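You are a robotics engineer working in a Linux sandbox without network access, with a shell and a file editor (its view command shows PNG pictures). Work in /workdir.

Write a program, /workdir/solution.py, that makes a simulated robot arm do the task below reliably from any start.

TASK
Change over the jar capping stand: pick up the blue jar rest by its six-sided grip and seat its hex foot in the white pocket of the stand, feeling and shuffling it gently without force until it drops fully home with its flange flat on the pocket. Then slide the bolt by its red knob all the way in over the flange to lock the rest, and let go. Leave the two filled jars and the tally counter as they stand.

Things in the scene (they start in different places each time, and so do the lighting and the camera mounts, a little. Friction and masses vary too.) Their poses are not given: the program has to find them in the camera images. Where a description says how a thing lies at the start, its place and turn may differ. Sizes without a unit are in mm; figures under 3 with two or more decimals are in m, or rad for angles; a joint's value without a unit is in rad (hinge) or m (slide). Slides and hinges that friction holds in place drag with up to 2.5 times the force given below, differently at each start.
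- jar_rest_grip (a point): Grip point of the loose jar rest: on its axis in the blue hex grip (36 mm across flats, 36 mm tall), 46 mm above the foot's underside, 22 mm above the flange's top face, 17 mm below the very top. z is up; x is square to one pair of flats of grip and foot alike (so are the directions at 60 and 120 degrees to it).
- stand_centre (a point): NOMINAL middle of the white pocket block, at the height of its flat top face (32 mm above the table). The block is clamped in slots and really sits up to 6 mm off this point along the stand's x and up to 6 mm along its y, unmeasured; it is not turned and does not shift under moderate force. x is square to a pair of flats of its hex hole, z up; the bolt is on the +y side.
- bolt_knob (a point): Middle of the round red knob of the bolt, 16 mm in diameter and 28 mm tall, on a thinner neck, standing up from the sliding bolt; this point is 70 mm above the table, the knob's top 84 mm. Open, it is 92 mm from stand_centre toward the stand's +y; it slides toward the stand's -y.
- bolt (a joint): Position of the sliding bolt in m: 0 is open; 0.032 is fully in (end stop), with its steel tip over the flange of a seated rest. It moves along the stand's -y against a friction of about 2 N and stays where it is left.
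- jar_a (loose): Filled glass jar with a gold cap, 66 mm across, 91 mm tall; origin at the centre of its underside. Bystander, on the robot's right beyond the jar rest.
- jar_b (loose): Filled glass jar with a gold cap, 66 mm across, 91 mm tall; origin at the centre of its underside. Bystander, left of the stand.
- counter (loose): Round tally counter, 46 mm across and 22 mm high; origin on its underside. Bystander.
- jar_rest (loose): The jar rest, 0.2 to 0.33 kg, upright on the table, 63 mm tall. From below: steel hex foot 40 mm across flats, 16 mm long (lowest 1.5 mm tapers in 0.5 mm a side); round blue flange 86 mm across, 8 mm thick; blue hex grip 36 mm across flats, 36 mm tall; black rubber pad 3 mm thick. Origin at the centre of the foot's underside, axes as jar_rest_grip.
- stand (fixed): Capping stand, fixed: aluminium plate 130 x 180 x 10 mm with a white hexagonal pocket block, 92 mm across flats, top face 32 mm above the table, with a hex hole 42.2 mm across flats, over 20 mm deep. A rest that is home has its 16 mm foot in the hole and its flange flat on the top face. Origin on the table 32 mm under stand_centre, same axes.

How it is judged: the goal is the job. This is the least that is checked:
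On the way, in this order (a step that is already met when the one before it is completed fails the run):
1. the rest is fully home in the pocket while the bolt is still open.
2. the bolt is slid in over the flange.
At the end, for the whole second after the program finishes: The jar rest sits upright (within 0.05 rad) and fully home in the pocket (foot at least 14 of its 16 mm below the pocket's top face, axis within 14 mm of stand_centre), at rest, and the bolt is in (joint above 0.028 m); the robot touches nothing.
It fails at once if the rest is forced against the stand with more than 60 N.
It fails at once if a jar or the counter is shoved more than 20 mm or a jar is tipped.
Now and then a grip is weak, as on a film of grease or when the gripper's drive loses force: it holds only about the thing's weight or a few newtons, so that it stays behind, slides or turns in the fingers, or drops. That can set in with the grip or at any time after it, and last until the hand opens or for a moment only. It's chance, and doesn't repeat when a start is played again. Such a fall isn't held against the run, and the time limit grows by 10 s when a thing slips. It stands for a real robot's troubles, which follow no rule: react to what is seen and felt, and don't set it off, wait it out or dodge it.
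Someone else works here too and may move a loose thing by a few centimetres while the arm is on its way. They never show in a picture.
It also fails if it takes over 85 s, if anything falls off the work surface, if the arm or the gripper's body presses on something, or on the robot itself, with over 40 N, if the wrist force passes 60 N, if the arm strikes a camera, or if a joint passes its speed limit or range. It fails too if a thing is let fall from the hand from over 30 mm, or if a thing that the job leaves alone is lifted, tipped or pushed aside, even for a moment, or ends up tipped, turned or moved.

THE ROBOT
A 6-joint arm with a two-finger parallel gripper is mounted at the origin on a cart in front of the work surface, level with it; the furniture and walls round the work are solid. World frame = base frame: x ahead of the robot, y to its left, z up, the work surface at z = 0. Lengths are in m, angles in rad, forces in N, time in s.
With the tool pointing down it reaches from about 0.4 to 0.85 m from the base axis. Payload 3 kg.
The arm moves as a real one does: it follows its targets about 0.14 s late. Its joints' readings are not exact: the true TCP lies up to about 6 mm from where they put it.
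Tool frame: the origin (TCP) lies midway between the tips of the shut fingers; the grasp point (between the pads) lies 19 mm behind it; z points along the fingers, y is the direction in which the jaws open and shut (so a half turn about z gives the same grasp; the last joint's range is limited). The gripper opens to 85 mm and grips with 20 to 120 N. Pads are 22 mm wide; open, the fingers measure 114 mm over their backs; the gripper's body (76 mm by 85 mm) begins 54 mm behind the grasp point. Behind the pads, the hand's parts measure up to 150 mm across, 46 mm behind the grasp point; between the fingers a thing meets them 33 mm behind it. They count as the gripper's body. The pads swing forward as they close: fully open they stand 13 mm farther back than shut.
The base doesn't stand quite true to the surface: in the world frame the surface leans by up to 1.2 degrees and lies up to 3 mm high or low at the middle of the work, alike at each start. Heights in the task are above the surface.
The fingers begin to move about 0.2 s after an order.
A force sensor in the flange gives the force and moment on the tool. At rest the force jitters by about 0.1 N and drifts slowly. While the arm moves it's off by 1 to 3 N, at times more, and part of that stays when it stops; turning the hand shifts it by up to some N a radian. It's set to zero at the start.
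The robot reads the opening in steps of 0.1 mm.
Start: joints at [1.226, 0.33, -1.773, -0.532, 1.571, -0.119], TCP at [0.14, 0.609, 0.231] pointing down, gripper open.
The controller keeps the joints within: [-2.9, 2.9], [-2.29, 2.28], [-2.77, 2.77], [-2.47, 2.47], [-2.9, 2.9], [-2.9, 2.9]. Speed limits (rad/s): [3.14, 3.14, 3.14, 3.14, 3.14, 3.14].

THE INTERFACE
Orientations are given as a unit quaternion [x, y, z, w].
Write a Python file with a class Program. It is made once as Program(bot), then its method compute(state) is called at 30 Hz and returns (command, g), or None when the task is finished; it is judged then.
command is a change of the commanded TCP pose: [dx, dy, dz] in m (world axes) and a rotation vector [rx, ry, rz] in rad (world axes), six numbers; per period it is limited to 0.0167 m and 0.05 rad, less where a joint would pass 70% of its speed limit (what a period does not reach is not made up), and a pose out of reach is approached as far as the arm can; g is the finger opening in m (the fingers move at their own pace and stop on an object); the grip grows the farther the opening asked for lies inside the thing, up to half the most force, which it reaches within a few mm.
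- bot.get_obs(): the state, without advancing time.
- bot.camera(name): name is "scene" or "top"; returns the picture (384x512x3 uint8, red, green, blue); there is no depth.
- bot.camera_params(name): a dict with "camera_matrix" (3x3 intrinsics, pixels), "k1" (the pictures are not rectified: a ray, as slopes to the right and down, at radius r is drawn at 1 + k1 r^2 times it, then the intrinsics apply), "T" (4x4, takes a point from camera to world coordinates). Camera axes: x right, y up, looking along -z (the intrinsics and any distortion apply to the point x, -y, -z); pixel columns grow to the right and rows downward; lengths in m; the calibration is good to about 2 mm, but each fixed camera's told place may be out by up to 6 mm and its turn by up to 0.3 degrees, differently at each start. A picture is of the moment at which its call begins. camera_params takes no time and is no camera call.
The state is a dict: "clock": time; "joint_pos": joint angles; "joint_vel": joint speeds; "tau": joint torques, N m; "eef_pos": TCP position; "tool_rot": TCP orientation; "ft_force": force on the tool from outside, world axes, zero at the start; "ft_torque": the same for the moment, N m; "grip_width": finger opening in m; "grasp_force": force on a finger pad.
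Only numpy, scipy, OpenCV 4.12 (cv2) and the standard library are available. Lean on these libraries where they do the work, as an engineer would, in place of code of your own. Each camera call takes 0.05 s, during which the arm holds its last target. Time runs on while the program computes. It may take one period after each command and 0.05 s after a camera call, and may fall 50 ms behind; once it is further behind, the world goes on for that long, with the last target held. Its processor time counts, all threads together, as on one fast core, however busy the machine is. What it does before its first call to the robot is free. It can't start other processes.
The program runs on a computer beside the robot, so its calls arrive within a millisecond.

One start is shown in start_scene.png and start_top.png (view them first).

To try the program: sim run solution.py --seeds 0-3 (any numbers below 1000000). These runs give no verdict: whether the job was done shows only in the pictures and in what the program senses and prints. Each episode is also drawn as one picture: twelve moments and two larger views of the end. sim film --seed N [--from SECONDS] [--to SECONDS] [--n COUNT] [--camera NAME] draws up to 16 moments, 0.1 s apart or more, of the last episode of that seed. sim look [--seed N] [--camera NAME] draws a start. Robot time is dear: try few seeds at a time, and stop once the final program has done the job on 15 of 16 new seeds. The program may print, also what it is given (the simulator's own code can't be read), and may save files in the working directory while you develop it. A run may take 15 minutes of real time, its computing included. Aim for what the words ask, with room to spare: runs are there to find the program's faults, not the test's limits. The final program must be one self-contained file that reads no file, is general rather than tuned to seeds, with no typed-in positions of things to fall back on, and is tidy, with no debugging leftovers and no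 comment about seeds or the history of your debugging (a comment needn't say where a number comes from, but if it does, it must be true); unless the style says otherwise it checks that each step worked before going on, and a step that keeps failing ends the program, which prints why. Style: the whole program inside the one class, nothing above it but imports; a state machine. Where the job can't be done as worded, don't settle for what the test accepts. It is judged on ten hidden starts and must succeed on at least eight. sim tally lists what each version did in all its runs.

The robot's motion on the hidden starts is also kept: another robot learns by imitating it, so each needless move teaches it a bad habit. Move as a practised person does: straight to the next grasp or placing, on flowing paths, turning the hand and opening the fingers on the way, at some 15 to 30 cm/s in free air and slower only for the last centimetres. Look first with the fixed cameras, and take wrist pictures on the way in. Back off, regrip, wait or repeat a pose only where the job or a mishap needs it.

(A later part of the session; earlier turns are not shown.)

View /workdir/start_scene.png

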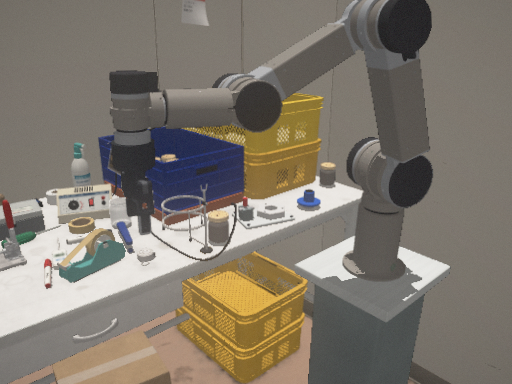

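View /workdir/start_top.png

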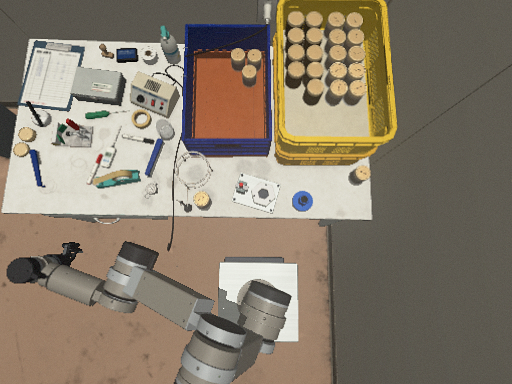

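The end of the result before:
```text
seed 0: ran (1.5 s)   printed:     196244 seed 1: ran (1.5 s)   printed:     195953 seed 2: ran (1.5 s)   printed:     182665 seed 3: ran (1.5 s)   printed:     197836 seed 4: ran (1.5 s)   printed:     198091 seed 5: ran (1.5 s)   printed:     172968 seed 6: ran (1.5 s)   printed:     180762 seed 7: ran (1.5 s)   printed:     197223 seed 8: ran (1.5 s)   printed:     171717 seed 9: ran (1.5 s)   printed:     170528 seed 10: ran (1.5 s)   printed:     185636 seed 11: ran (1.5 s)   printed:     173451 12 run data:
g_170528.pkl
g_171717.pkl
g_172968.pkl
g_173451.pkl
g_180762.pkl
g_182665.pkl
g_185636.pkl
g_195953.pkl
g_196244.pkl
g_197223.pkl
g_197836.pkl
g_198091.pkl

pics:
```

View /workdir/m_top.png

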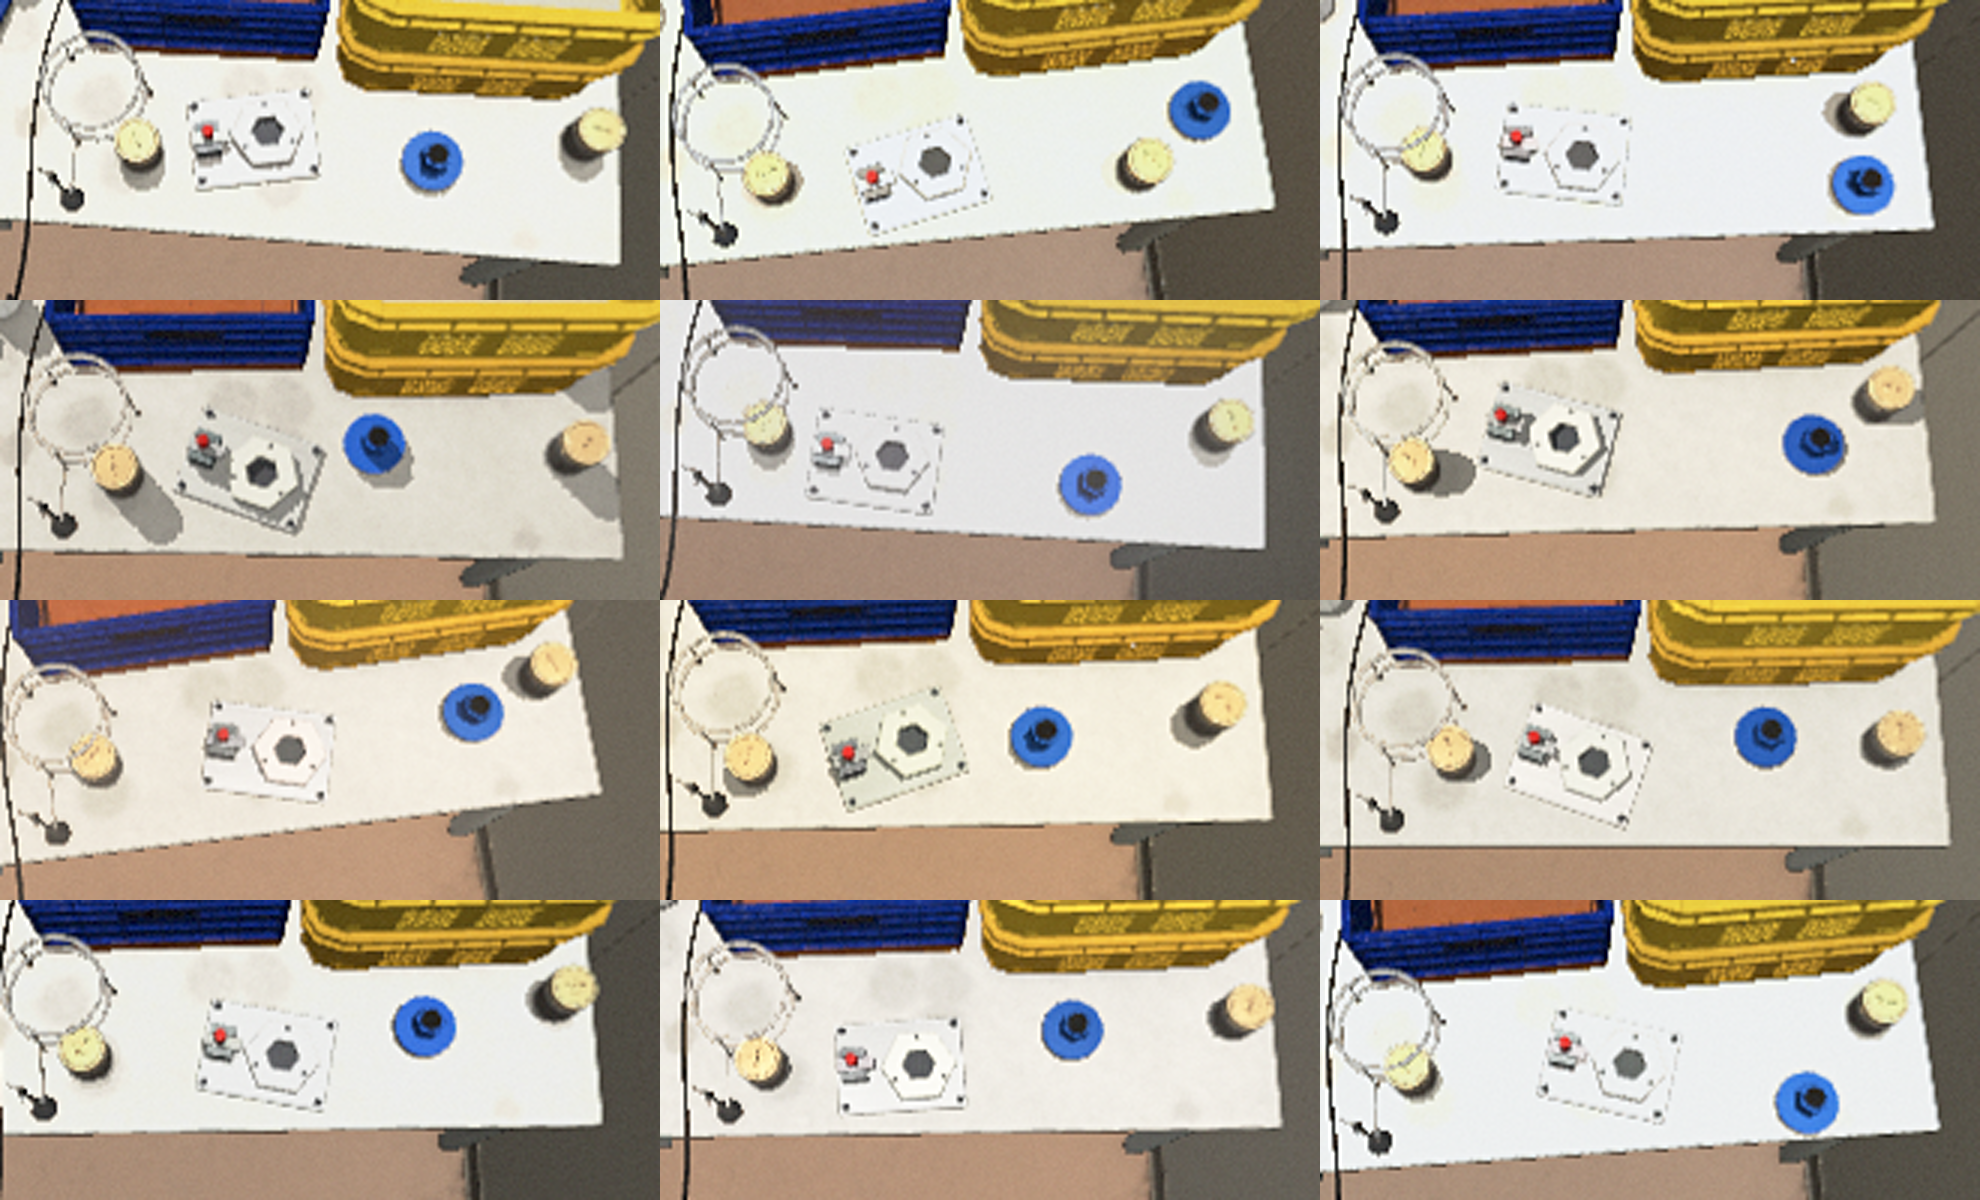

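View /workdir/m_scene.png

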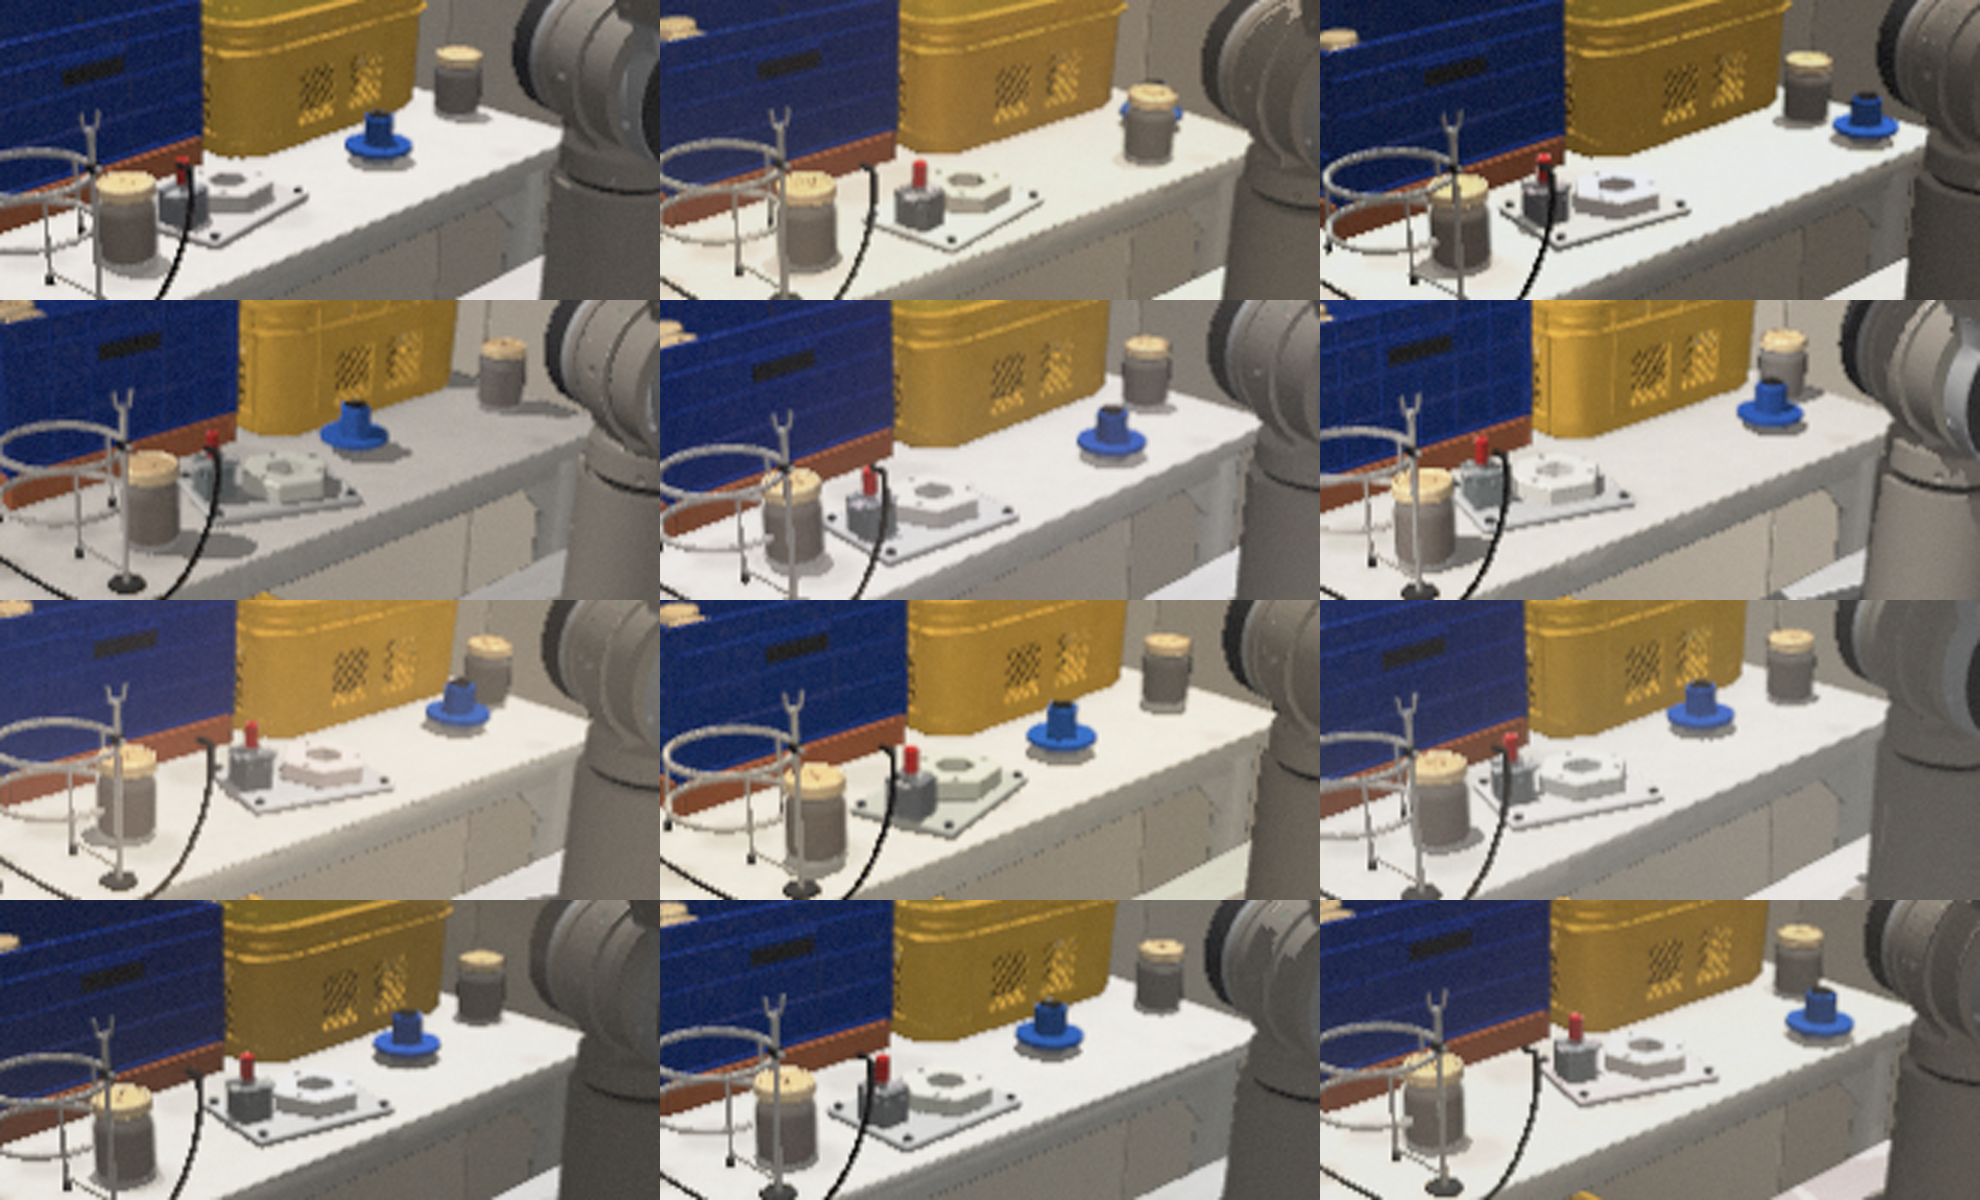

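```bash
cd /workdir; cat > common.py <<'E'
import cv2,glob,pickle,numpy as np
ids=[196244,195953,182665,197836,198091,172968,180762,197223,171717,170528,185636,173451]
D=[pickle.load(open('data/g_%d.pkl'%i,'rb')) for i in ids]
def proj(p,X):
    X=np.asarray(X,float);T=p['T'];c=(X-T[:3,3])@T[:3,:3]
    u=np.stack([c[...,0],-c[...,1]],-1)/-c[...,2:]
    u=u*(1+p['k1']*(u**2).sum(-1,keepdims=True));K=p['camera_matrix']
    return u*K[0,0]+K[:2,2]
def ray(p,uv):
    K=p['camera_matrix'];d=(np.asarray(uv,float)-K[:2,2])/K[0,0];u=d
    for _ in range(6):u=d/(1+p['k1']*(u**2).sum(-1,keepdims=True))
    return np.stack([u[...,0],-u[...,1],-np.ones(u.shape[:-1])],-1)@p['T'][:3,:3].T
def back(p,uv,z):
    r=ray(p,uv);o=p['T'][:3,3];return o+r*((z-o[2])/r[...,2:])
def rest(d):
    h=cv2.cvtColor(d['top'][0],cv2.COLOR_RGB2HSV)
    m=((h[...,0]>98)&(h[...,0]<120)&(h[...,1]>100)&(h[...,2]>130)).astype(np.uint8);m[:,280-10:]*=1;m[:,:280]=0;m[:160]=0
    y,x=np.nonzero(m);return back(d['top_p'],[(x.min()+x.max())/2,(y.min()+y.max())/2],.024)
E
cat > z.py <<'E'
from common import *
t=[];s=[]
for d in D:
    P=rest(d);print(P)
    for n,l in(('top',t),('scene',s)):
        u,v=np.round(proj(d[n+'_p'],P+[0,0,.01])).astype(int)
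        im=np.mean(d[n],0)[v-14:v+15,u-16:u+17,::-1]
        l.append(cv2.resize((255*(im/255)**.7).astype(np.uint8),None,fx=10,fy=10,interpolation=cv2.INTER_NEAREST))
cv2.imwrite('z.png',np.vstack([np.hstack(t[:6]),np.hstack(s[:6]),np.hstack(t[6:]),np.hstack(s[6:])]))
print(np.std(D[0]['top'][0].astype(float)-D[0]['top'][1])/1.414)
# rectified
o=[]
for d in D[:6]:
    X,Y=np.meshgrid(np.arange(.62,.30,-.0005),np.arange(.25,-.08,-.0005),indexing='ij')
    uv=proj(d['top_p'],np.stack([X,Y,0*X+.032],-1)).astype(np.float32)
    o.append(cv2.remap(d['top'][0][...,::-1],uv[...,0],uv[...,1],cv2.INTER_NEAREST))
cv2.imwrite('z2.png',np.vstack([np.hstack(o[:3]),np.hstack(o[3:])]))
E
python3 z.py
```

View /workdir/z.png

View /workdir/z2.png

```text
[ 0.48426375 -0.2240722   0.024     ]
[ 0.44666235 -0.1478659   0.024     ]
[ 0.45181686 -0.30558574  0.024     ]
[ 0.47392589 -0.19312859  0.024     ]
[ 0.37354223 -0.29003324  0.024     ]
[ 0.39457395 -0.37437918  0.024     ]
[ 0.41069887 -0.22655068  0.024     ]
[ 0.47669367 -0.23050795  0.024     ]
[ 0.48006911 -0.3881904   0.024     ]
[ 0.46597775 -0.20263251  0.024     ]
[ 0.46710873 -0.3060595   0.024     ]
[ 0.4791824 -0.1327738  0.024    ]
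2.037906328579359
```

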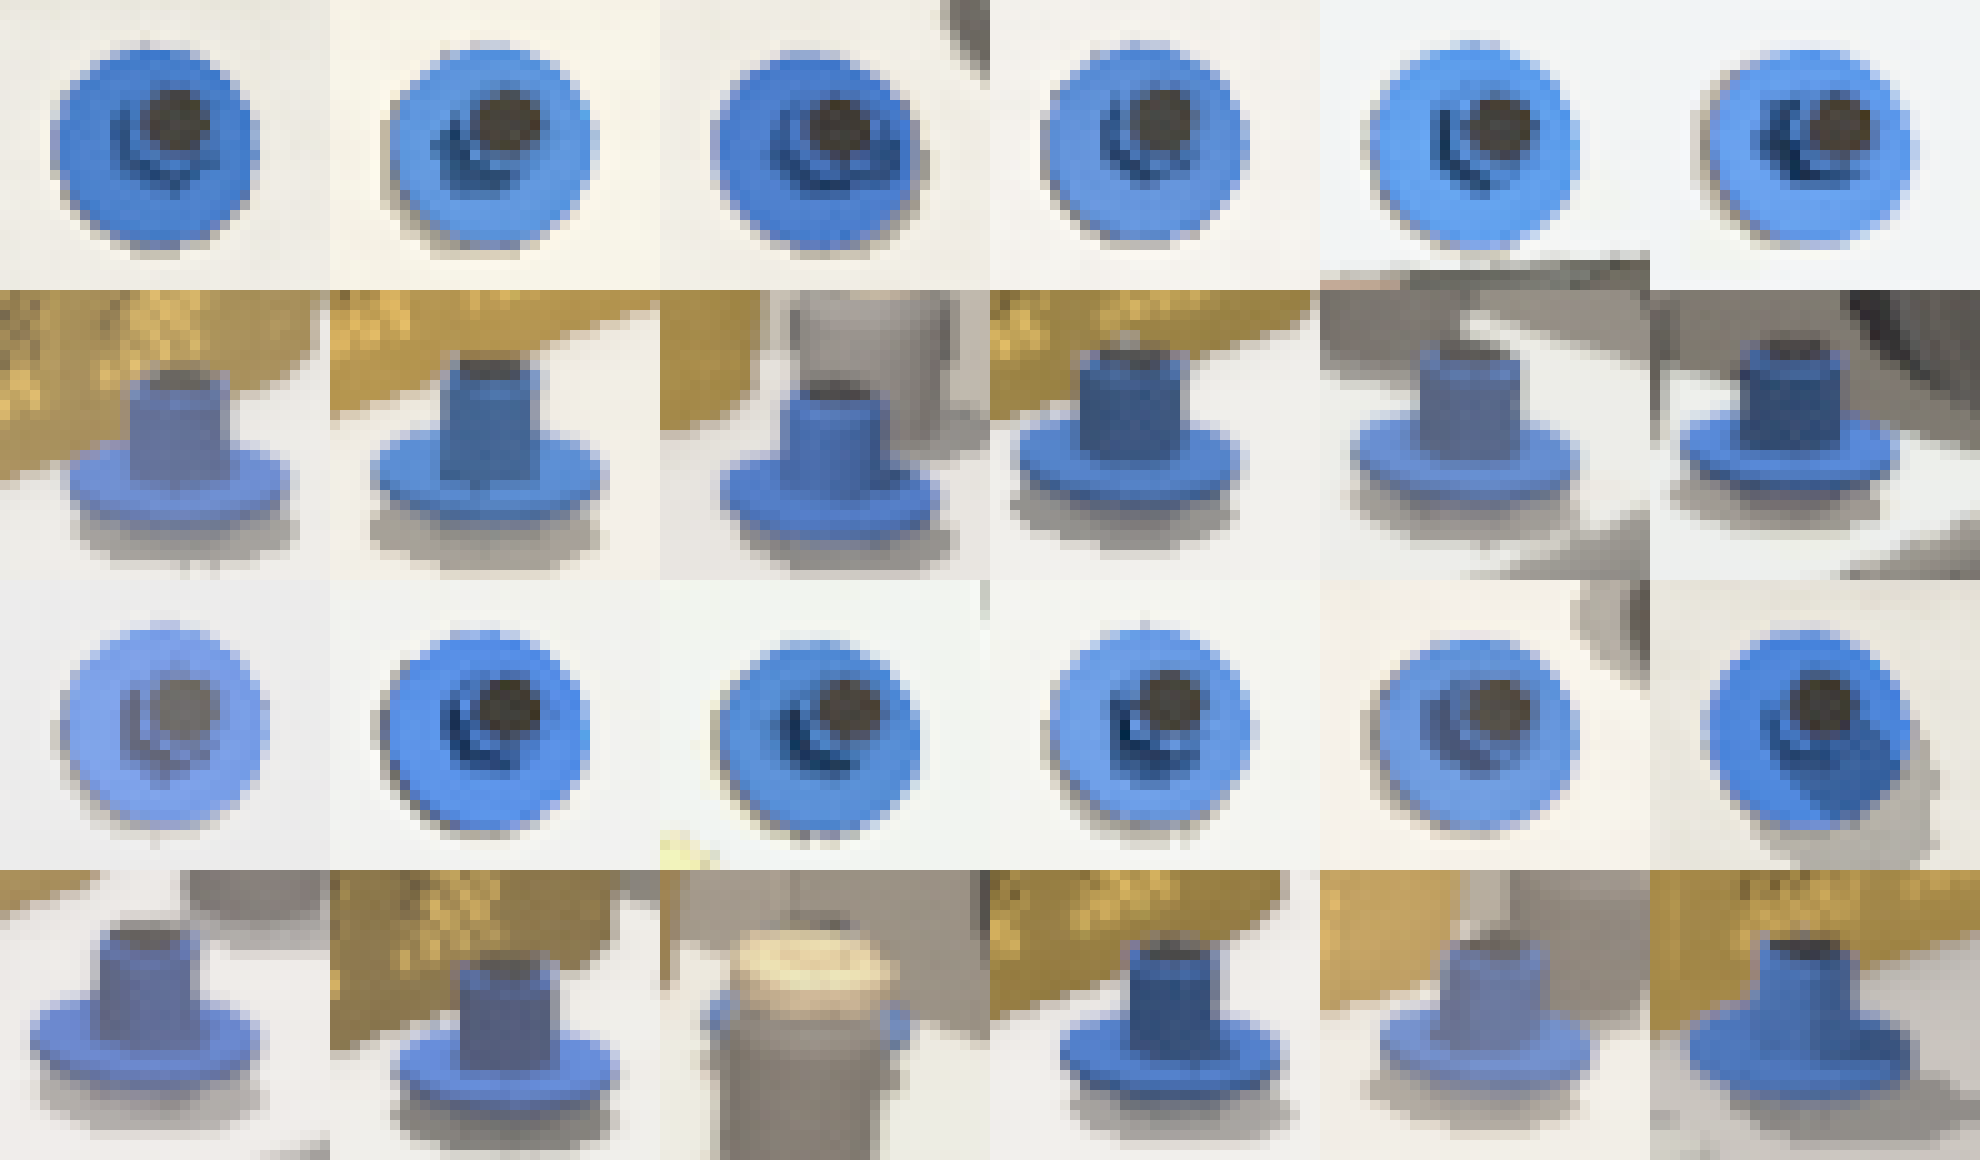

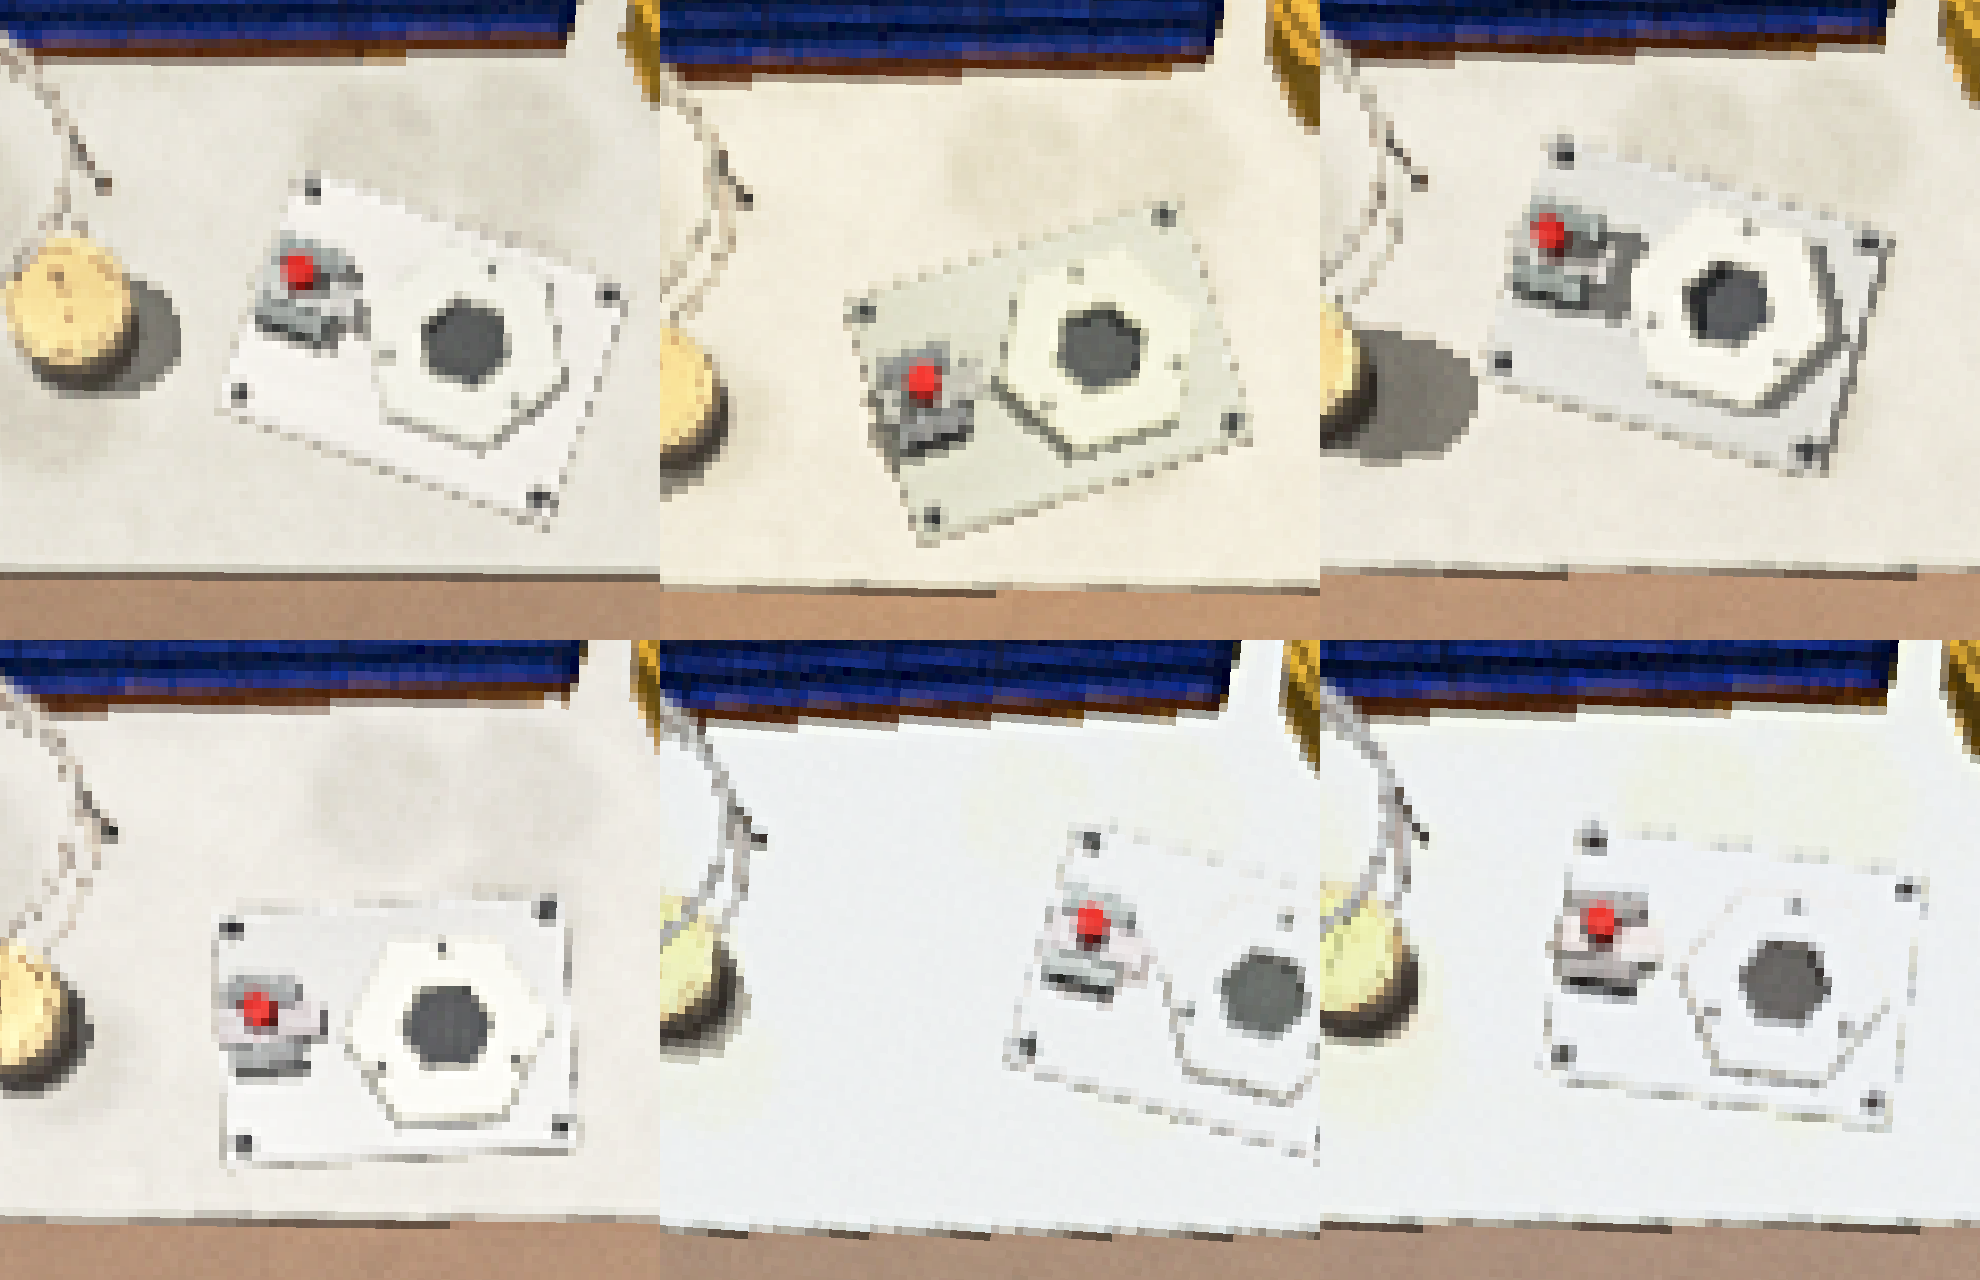

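```bash
cd /workdir; cat > v1.py <<'E'
from common import *
from scipy.optimize import least_squares
np.set_printoptions(precision=1,suppress=True,linewidth=170)
def blobs(m):
    n,l,s,c=cv2.connectedComponentsWithStats(m.astype(np.uint8));return [(c[i],s[i,4]) for i in range(1,n)]
def spot(g,uv,r):
    for _ in range(3):
        u,v=np.round(uv).astype(int);w=g[v-r:v+r+1,u-r:u+r+1];k=np.clip(np.percentile(w,70)-w-25,0,None)
        Y,X=np.mgrid[v-r:v+r+1,u-r:u+r+1];k=k*(np.hypot(X-uv[0],Y-uv[1])<r+.3);uv=np.array([(k*X).sum(),(k*Y).sum()])/k.sum()
    return uv
for d in D:
    im=d['top'][0].astype(np.float32);p=d['top_p'];g=im.mean(2)
    red=im[...,0]-np.maximum(im[...,1],im[...,2])
    R=[(back(p,c,.08),a,c) for c,a in blobs(red>90)]
    R=[r for r in R if r[0][0]<.56 and r[0][1]<.25 and r[0][0]>.35]
    K=R[0][0]
    H=[(back(p,c,.032),a,c) for c,a in blobs(g<160) if 55<a<115]
    H=[h for h in H if abs(np.linalg.norm((h[0]-K)[:2])-.092)<.014]
    h=H[0][0];y=(K-h)[:2];y/=np.linalg.norm(y);x=np.array([y[1],-y[0]])
    S=[]
    dots=[(back(p,c,.012),c) for c,a in blobs(g<170) if a<9]
    for a,b in((.055,.1),(.055,-.055),(-.055,-.055),(-.055,.1)):
        e=h[:2]+a*x+b*y;c=min(dots,key=lambda q:np.linalg.norm(q[0][:2]-e))[1];S.append(back(p,spot(g,c,2),.012)[:2])
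    S=np.array(S);y=S[0]+S[3]-S[1]-S[2];x=S[0]+S[1]-S[2]-S[3];a1=np.arctan2(-y[0],y[1]);a2=np.arctan2(x[1],x[0]);a=(2*a1+a2)/3
    M=np.array([[np.cos(a),np.sin(a)],[-np.sin(a),np.cos(a)]]);c=S.mean(0)
    print(len(R),len(H),R[0][1],H[0][1],np.degrees([a1,a2]),((S-c)@M.T*1e3).ravel(),M@(K[:2]-c)*1e3,M@(h[:2]-c)*1e3,h*1e3)
E
python3 v1.py
```

```text
1 1 11 79 [-19.5 -19.1] [ 55.4  80.4  54.6 -79.9 -54.9 -81.2 -55.1  80.8] [ 0.7 66.7] [  3.5 -18.8] [448.8  17.9  32. ]
1 1 13 84 [17.8 18.4] [ 55.3  80.6  54.9 -79.8 -55.5 -80.  -54.7  79.2] [ 0.3 62.7] [ -1.9 -25.9] [446.3  30.8  32. ]
1 1 12 75 [-18.5  -0.3] [ 61.9  61.1  45.2 -38.2 -59.  -91.9 -48.   68.9] [ 6.9 52.4] [  1.3 -35.7] [468.4  47.7  32. ]
1 1 11 79 [3.5 3.4] [ 54.7  80.   55.  -80.1 -54.9 -80.5 -54.8  80.6] [ 2.  66.7] [ -3.7 -25.2] [427.6  26.8  32. ]
1 1 10 77 [-17.  -17.4] [ 54.3  79.6  54.8 -80.1 -54.4 -79.1 -54.7  79.6] [ 1.3 64.3] [  1.7 -26.7] [442.7 -52.   32. ]
1 1 10 79 [-8.7 -8.6] [ 54.9  80.1  54.4 -80.  -54.4 -79.7 -54.8  79.6] [ 1.4 65.7] [ -4.8 -26.2] [449.5  17.8  32. ]
1 1 9 82 [-1.6 -2.1] [ 54.8  79.8  46.9 -80.4 -46.4 -84.9 -55.3  85.5] [ 0.  68.2] [  0.6 -21.1] [434.   53.4  32. ]
1 1 12 82 [-10.9 -10.8] [ 55.4  80.3  54.9 -80.2 -55.  -80.1 -55.4  80. ] [ 0.9 66.8] [ -1.9 -21.3] [436.  -30.1  32. ]
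1 1 12 80 [11.5 11.5] [ 54.8  79.8  55.3 -79.7 -55.3 -80.  -54.8  80. ] [ 0.8 66.5] [  4.6 -25.9] [438.9  -6.3  32. ]
1 1 11 79 [10.7 11.1] [ 54.6  81.1  55.9 -80.6 -56.2 -80.6 -54.3  80.1] [ 0.9 63.9] [  3.3 -20.1] [490.   31.6  32. ]
1 1 10 72 [-14.5 -14.6] [ 54.8  80.3  55.3 -80.4 -55.2 -80.9 -54.9  81. ] [ 0.8 64.1] [  0.4 -29.7] [443.  -39.1  32. ]
1 1 10 85 [  8.7 -81.3] [ 27.9 -48.4  27.9 -48.4  27.9 -48.4 -83.8 145.1] [-14.   35.8] [-15.5 -50.7] [434.8  25.1  32. ]
```

```bash
cd /workdir; cat > vis.py <<'E'
import cv2, numpy as np
from scipy.optimize import least_squares
from common import proj, ray, back
def rot2(a): return np.array([[np.cos(a),-np.sin(a)],[np.sin(a),np.cos(a)]])
def blobs(m):
    n,l,s,c=cv2.connectedComponentsWithStats(m.astype(np.uint8));return [(c[i],s[i,4]) for i in range(1,n)]
def patch(p,im,X,r):
    u,v=np.round(proj(p,X)).astype(int);V,U=np.mgrid[v-r:v+r+1,u-r:u+r+1];uv=np.stack([U.ravel(),V.ravel()],1)
    R=ray(p,uv);return back(p,uv,X[2])[:,:2],R[:,:2]/R[:,2:],im[V.ravel(),U.ravel()].astype(float)
def soft(d,w): return np.clip(.5-d/w,0,1)
def normals(yaw):
    a=np.asarray(yaw)[...,None]+np.arange(6)*np.pi/3;return np.stack([np.cos(a),np.sin(a)],-2)
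def swept_hex(P,s,N):
    "distance outside hexagon swept from 0 to s"
    d=(P@N-np.maximum(s@N,0)).max(-1)-.018
    t=np.array([-s[1],s[0]])/(np.hypot(*s)+1e-9)
    half=np.sqrt(np.maximum(1-(t@N)**2,0))  # unused
    c=np.abs(np.array([s[0],s[1]])/(np.hypot(*s)+1e-9)@N).max(-1)*.0208
    return np.maximum(d,np.abs(P@t)-c[...,None])
def swept_disc(P,s,r):
    k=np.clip(P@s/(s@s+1e-12),0,1);return np.linalg.norm(P-k[:,None]*s,axis=1)-r
def solve(A,y):
    G=np.swapaxes(A,-1,-2)@A+1e-3*np.eye(A.shape[-1]);c=np.linalg.solve(G,np.swapaxes(A,-1,-2)@y);return A@c-y
def rest_centre(p,im,C):
    P,S,col=patch(p,im,C+[0,0,.024],14);s=S.mean(0);y=(col[:,2]-col[:,0])[:,None]
    keep=np.abs(np.linalg.norm(P-C[:2],axis=1)-.043)<.010;P=P[keep];y=y[keep]
    def f(c):
        top=soft(np.linalg.norm(P-c,axis=1)-.043,.006);al=soft(swept_disc(P-c,.008*s,.043),.006)
        return solve(np.stack([top,al-top,1-al],1),y).ravel()
    r=least_squares(f,C[:2],x_scale=.001,loss='soft_l1',f_scale=10);return np.r_[r.x,C[2]]
def rest_yaw(p,im,C,W=.0055,RP=.014):
    P,S,col=patch(p,im,C+[0,0,.024],11);s=S.mean(0);P=P-C[:2];k=np.linalg.norm(P,axis=1)<.037;P=P[k];y=col[k][:,1:]
    def model(yaw,sh,off=np.zeros(2)):
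        Q=P-off;N=normals(yaw)
        pad=soft(swept_disc(Q+.036*s,-.003*s,RP),W)
        top=soft(((Q+.036*s)@N).max(-1)-.018,W);body=soft(swept_hex(Q,-.036*s,N),W);sha=soft(swept_hex(Q,sh,N),W)
        side=np.maximum(body-top,0);t=np.array([-s[1],s[0]])/np.hypot(*s)
        A=np.stack([pad+0*top,side,side*(Q@t)/.02,np.maximum(sha-body,0),1+0*top],-1)
        return solve(A,y)
    yaws=np.radians(np.arange(0,60,5.));best=[]
    for r in (.006,.014,.026,.045):
        for a in np.arange(12)*np.pi/6:
            sh=r*np.array([np.cos(a),np.sin(a)]);best.append((sh,(model(yaws,sh)**2).mean((1,2))))
    E=np.array([b[1] for b in best]);i,j=np.unravel_index(E.argmin(),E.shape)
    r=least_squares(lambda x:model(x[0],x[1:3],x[3:]).ravel(),np.r_[yaws[j],best[i][0],0,0],x_scale=[.05,.002,.002,.001,.001])
    return r.x,np.sqrt(2*r.cost/y.size),np.sqrt(E.min(0)),P,y,y+r.fun.reshape(y.shape)
def stand(p,im):
    im=im.astype(np.float32);g=im.mean(2);red=im[...,0]-im[...,1:].max(2)
    dots=cv2.GaussianBlur(g,(0,0),1.6)-cv2.GaussianBlur(g,(0,0),.6)
    SC=np.array([[.055,.105],[.055,-.055],[-.055,-.055],[-.055,.105]]);best=None
    holes=[back(p,c,.032) for c,a in blobs(g<.65*np.percentile(g,90)) if 50<a<130]
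    for c,a in blobs(red>70):
        K=back(p,c,.078)
        for h in holes:
            d=(K-h)[:2]
            if abs(np.hypot(*d)-.092)>.014: continue
            G=np.stack(np.meshgrid(np.arange(-.006,.0061,.0015),np.arange(-.006,.0061,.0015),np.arctan2(-d[0],d[1])+np.arange(-.14,.141,.02)),-1).reshape(-1,3)
            X=K[:2]+G[:,None,:2]+np.einsum('ijn,kj->nki',rot2(G[:,2]),SC-[0,.092])
            uv=proj(p,np.dstack([X,np.full(X.shape[:2],.012)])).astype(np.float32)
            sc=np.sqrt(np.maximum(cv2.remap(dots,uv[...,0],uv[...,1],cv2.INTER_CUBIC),0)).sum(1);i=sc.argmax()
            if best is None or sc[i]>best[0]: best=(sc[i],uv[i],h,K)
    sc,uv,h,K=best;pts=[]
    for q in uv:
        for _ in range(3):
            w=np.maximum(cv2.getRectSubPix(dots,(3,3),tuple(map(float,q))),0);q=q+np.array([w.sum(0)@[-1,0,1],w.sum(1)@[-1,0,1]])/w.sum()
        pts.append(back(p,q,.012)[:2])
    pts=np.array(pts);a=pts-pts.mean(0);b=SC-SC.mean(0);yaw=np.arctan2((b[:,0]*a[:,1]-b[:,1]*a[:,0]).sum(),(a*b).sum())
    c=pts.mean(0)-rot2(yaw)@SC.mean(0)
    P,S,col=patch(p,im,h,9);k=np.linalg.norm(P-h[:2],axis=1)<.031;P=P[k];y=col[k].mean(1)[:,None];N=normals(yaw)
    def f(x):
        m=soft(((P-x)@N).max(1)-.0211,.0055);return solve(np.stack([m,1-m],1),y).ravel()
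    r=least_squares(f,h[:2],x_scale=.001,loss='soft_l1',f_scale=8)
    return dict(score=sc,yaw=yaw,c=c,hole=r.x,K=K,res=np.abs(a-b@rot2(yaw).T).max(),h0=h)
if __name__=='__main__':
    from common import D,rest
    import time
    np.set_printoptions(precision=1,suppress=True,linewidth=190);tiles=[]
    for d in D:
      p=d['top_p']
      for im in d['top'][:1]:
        s=stand(p,im);R=rot2(-s['yaw']);print('stand %.1f yaw %.1f res %.1f'%(s['score'],np.degrees(s['yaw']),s['res']*1e3),R@(s['hole']-s['c'])*1e3,R@(s['K'][:2]-s['c'])*1e3,(s['hole']-s['h0'][:2])*1e3)
        t=time.time();C=rest_centre(p,im,rest(d)*[1,1,0]);t1=time.time();x,e,E,P,y,m=rest_yaw(p,im,C)
        print('   ',C*1e3,'yaw %.1f'%(np.degrees(x[0])%60),x[1:]*1e3,'%.1f'%e,E,'%.3f %.3f'%(t1-t,time.time()-t1))
    def tri(d,a,b):
        A=np.zeros((3,3));B=np.zeros(3)
        for n,uv in(('top_p',a),('scene_p',b)):
            r=ray(d[n],uv);r/=np.linalg.norm(r);M=np.eye(3)-np.outer(r,r);A+=M;B+=M@d[n]['T'][:3,3]
        return np.linalg.solve(A,B)
E
python3 vis.py; python3 -c "
from common import *
d=D[0]
cv2.imwrite('z.png',np.hstack([cv2.resize(d[n][0][y:y+192,x:x+256,::-1],None,fx=4,fy=4,interpolation=cv2.INTER_CUBIC) for n,x,y in (('top',140,70),('scene',100,80))]))"
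```

View /workdir/z.png

```text
stand 37.0 yaw -19.4 res 0.5 [3.5 5.8] [ 0.3 91.6] [-0.2 -0. ]
Traceback (most recent call last):
  File "/workdir/vis.py", line 82, in <module>
    t=time.time();C=rest_centre(p,im,rest(d)*[1,1,0]);t1=time.time();x,e,E,P,y,m=rest_yaw(p,im,C)
                                                                                 ~~~~~~~~^^^^^^^^
  File "/workdir/vis.py", line 43, in rest_yaw
    sh=r*np.array([np.cos(a),np.sin(a)]);best.append((sh,(model(yaws,sh)**2).mean((1,2))))
                                                          ~~~~~^^^^^^^^^
  File "/workdir/vis.py", line 36, in model
    top=soft(((Q+.036*s)@N).max(-1)-.018,W);body=soft(swept_hex(Q,-.036*s,N),W);sha=soft(swept_hex(Q,sh,N),W)
                                                      ~~~~~~~~~^^^^^^^^^^^^^
  File "/workdir/vis.py", line 15, in swept_hex
    d=(P@N-np.maximum(s@N,0)).max(-1)-.018
       ~~~^~~~~~~~~~~~~~~~~~
ValueError: operands could not be broadcast together with shapes (12,240,6) (12,6)
```

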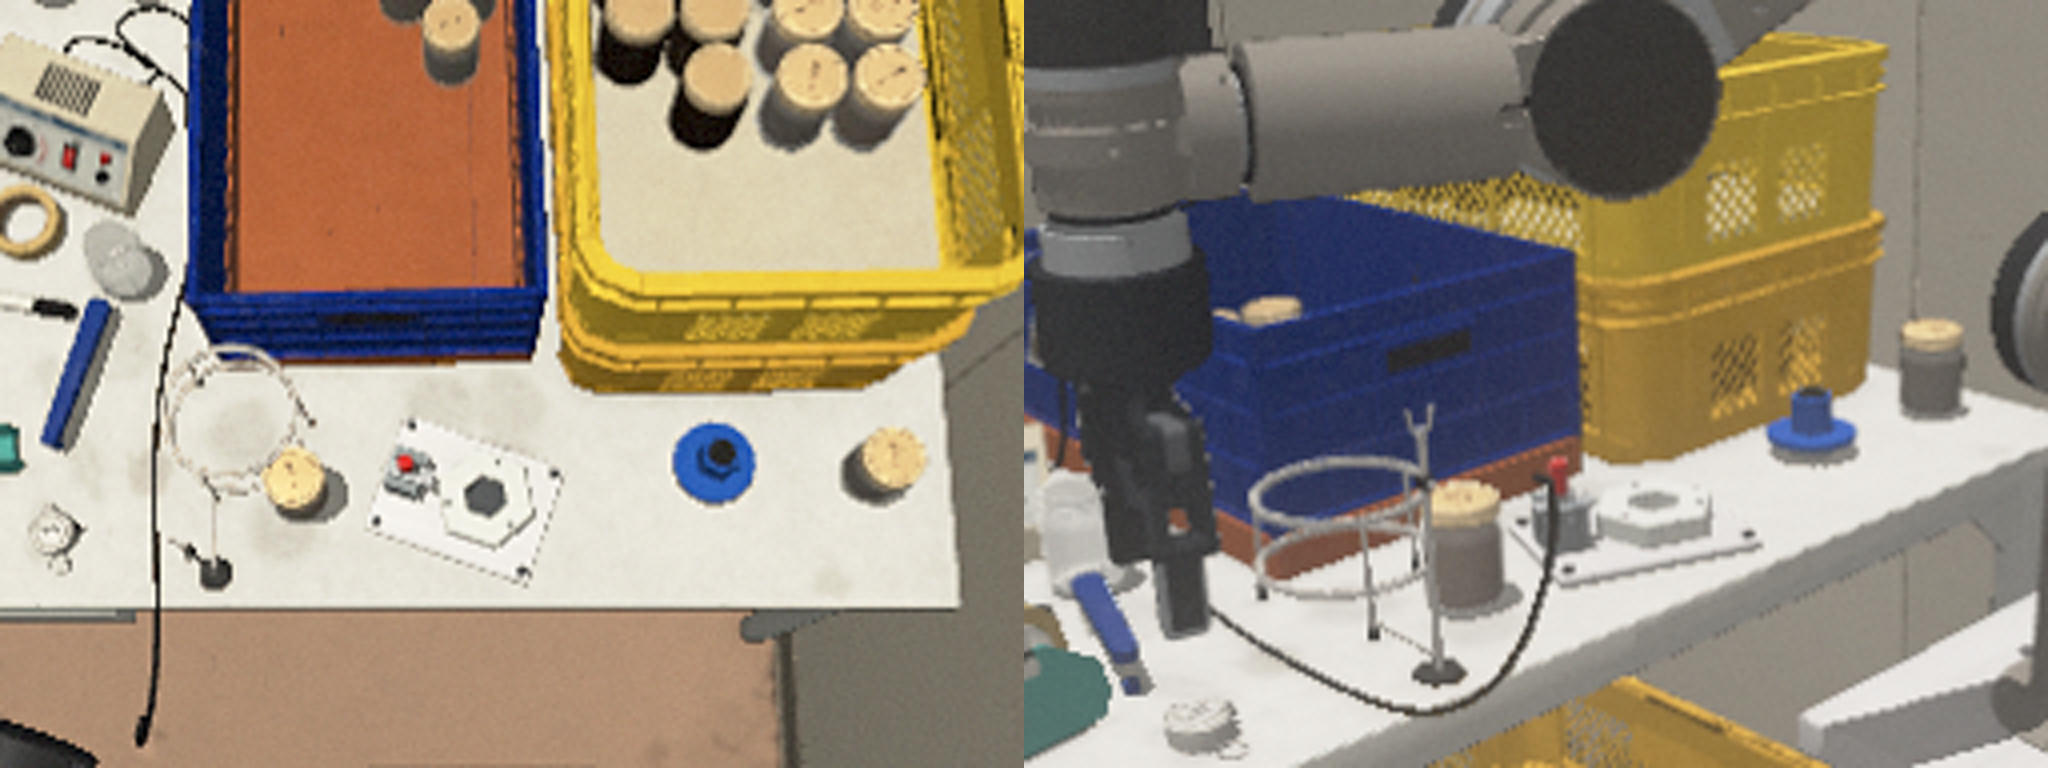

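```bash
cd /workdir; python3 - <<'E'
s=open('vis.py').read()
s=s.replace("np.maximum(s@N,0)).max","np.maximum(s@N,0)[...,None,:]).max").replace("    half=np.sqrt(np.maximum(1-(t@N)**2,0))  # unused\n","")
s+='''
    np.set_printoptions(precision=3)
    for n,a,b in [('cable end',(143,742),(1540,478)),('fork',(175,544),(1418,410)),('post base',(215,574),(1440,672)),('blue L',(190,295),(1250,330)),('blue R',(545,288),(1575,252)),('yellow R',(1020,270),(1885,45)),('yellow L',(600,290),(1610,100))]:
        a=np.array(a)/4+[140,70]-.4;b=(np.array(b)-[1024,0])/4+[100,80]-.4;X=tri(D[0],a,b);print(n,X,proj(D[0]['top_p'],X)-a)
    print(back(D[0]['top_p'],np.array([700,392])/4+[140,70],0))
'''
open('vis.py','w').write(s)
E
python3 vis.py
```

```text
stand 37.0 yaw -19.4 res 0.5 [3.5 5.8] [ 0.3 91.6] [-0.2 -0. ]
    [ 486.  -222.4    0. ] yaw 31.2 [-0.6 -8.   2.  -0.6] 7.0 [14.9 14.8 14.5 14.2 13.9 13.5 13.2 13.2 13.6 14.1 14.2 14.7] 0.006 0.041
stand 34.4 yaw 18.0 res 0.5 [-2.  -1.6] [ 0.6 87.9] [ 0.3 -0.1]
    [ 448.2 -149.     0. ] yaw 48.8 [-5.   5.7  2.4 -0.8] 10.8 [18.4 19.2 19.5 19.7 19.6 19.2 18.6 17.8 17.4 17.2 17.5 17.7] 0.004 0.042
stand 36.2 yaw -16.4 res 0.7 [1.2 3.7] [ 1.2 93.8] [-0.8 -0.7]
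    [ 451.5 -305.4    0. ] yaw 9.8 [ -0.2 -17.5   1.1  -0.6] 9.7 [14.4 13.8 13.7 14.  14.4 15.3 15.7 16.5 16.6 16.1 15.7 15. ] 0.005 0.035
stand 37.9 yaw 3.5 res 0.6 [-4.5 -0.2] [ 1.6 91. ] [-0.9 -0.1]
    [ 474.5 -191.3    0. ] yaw 22.5 [-118.2   74.     1.8   -0.6] 9.7 [18.4 17.4 16.6 15.7 15.2 15.4 15.6 16.4 17.5 18.6 19.  18.6] 0.004 0.041
stand 37.1 yaw -17.1 res 0.7 [ 2.  -1.6] [ 1.5 89.5] [ 0.2 -0.1]
    [ 373.1 -289.8    0. ] yaw 21.9 [-8.3 23.1  1.1 -1.5] 10.0 [20.5 19.8 19.1 17.9 17.3 17.6 18.5 19.6 20.3 20.9 21.  21. ] 0.005 0.053
stand 36.6 yaw -8.7 res 0.7 [-4.9 -1.2] [ 1.8 90.9] [-0.1 -0.5]
    [ 393.8 -374.6    0. ] yaw 1.5 [ 1.6  5.3  1.8 -0.9] 11.9 [18.6 18.4 18.8 19.8 21.3 22.8 22.9 22.6 21.4 20.4 19.8 18.9] 0.004 0.039
stand 32.8 yaw -4.9 res 0.4 [6.6 1.7] [ 1.2 90.9] [0.  0.2]
    [ 410.6 -226.8    0. ] yaw 29.8 [-5.6  0.8  0.8 -0.3] 9.5 [15.3 15.  14.4 13.2 12.  10.8 10.6 11.7 13.2 14.4 14.8 15.3] 0.004 0.056
stand 37.6 yaw -10.9 res 0.3 [-2.   4.7] [ 1.2 92.1] [0.1 0.2]
    [ 476.4 -229.3    0. ] yaw 49.6 [ 8.8 -4.3  1.  -1. ] 10.1 [15.9 16.6 17.  17.7 17.3 17.3 16.5 15.8 15.3 14.9 15.  15.2] 0.004 0.044
stand 37.6 yaw 11.5 res 0.3 [ 4.6 -0.8] [ 0.7 90.4] [-0.   0.2]
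    [ 478.9 -388.1    0. ] yaw 40.1 [  8.4 -14.1   1.8  -1.2] 8.7 [18.1 18.6 18.3 18.1 17.8 17.1 16.5 16.  15.5 15.9 16.9 17.7] 0.005 0.045
stand 36.7 yaw 10.9 res 0.8 [3.1 5.1] [ 1.2 88.9] [-0.3  0.2]
    [ 465.6 -203.     0. ] yaw 40.4 [-9.3 -0.4  2.2 -0.9] 11.3 [22.8 22.7 22.6 22.3 21.7 21.2 20.4 19.9 19.6 19.9 21.2 21.9] 0.004 0.037
stand 35.2 yaw -14.5 res 1.1 [ 0.3 -4.8] [ 1.1 90. ] [-0.1  0.1]
    [ 467.7 -305.3    0. ] yaw 24.3 [ 3.6  5.9  1.1 -1. ] 10.5 [15.7 15.7 15.2 14.7 14.4 14.  14.3 14.8 15.7 15.8 16.  16.2] 0.005 0.037
stand 33.9 yaw -18.9 res 0.5 [-2.9  6.9] [ 1.4 94.2] [ 0.  -0.5]
    [ 479.2 -131.6    0. ] yaw 50.3 [-21.8 -19.7   1.2  -1.2] 10.4 [17.5 17.7 17.8 18.2 18.5 18.7 18.8 18.5 18.1 17.8 17.5 17.4] 0.004 0.040
cable end [0.201 0.323 0.206] [-0.276 -0.254]
fork [0.371 0.298 0.201] [1.064 0.892]
post base [0.37  0.296 0.   ] [0.927 0.822]
blue L [0.602 0.291 0.207] [1.252 0.975]
blue R [ 0.607 -0.04   0.204] [1.658 1.609]
yellow R [ 0.568 -0.414  0.35 ] [1.953 1.983]
yellow L [ 0.565 -0.065  0.339] [-0.794 -0.756]
[ 0.567 -0.218  0.   ]
```

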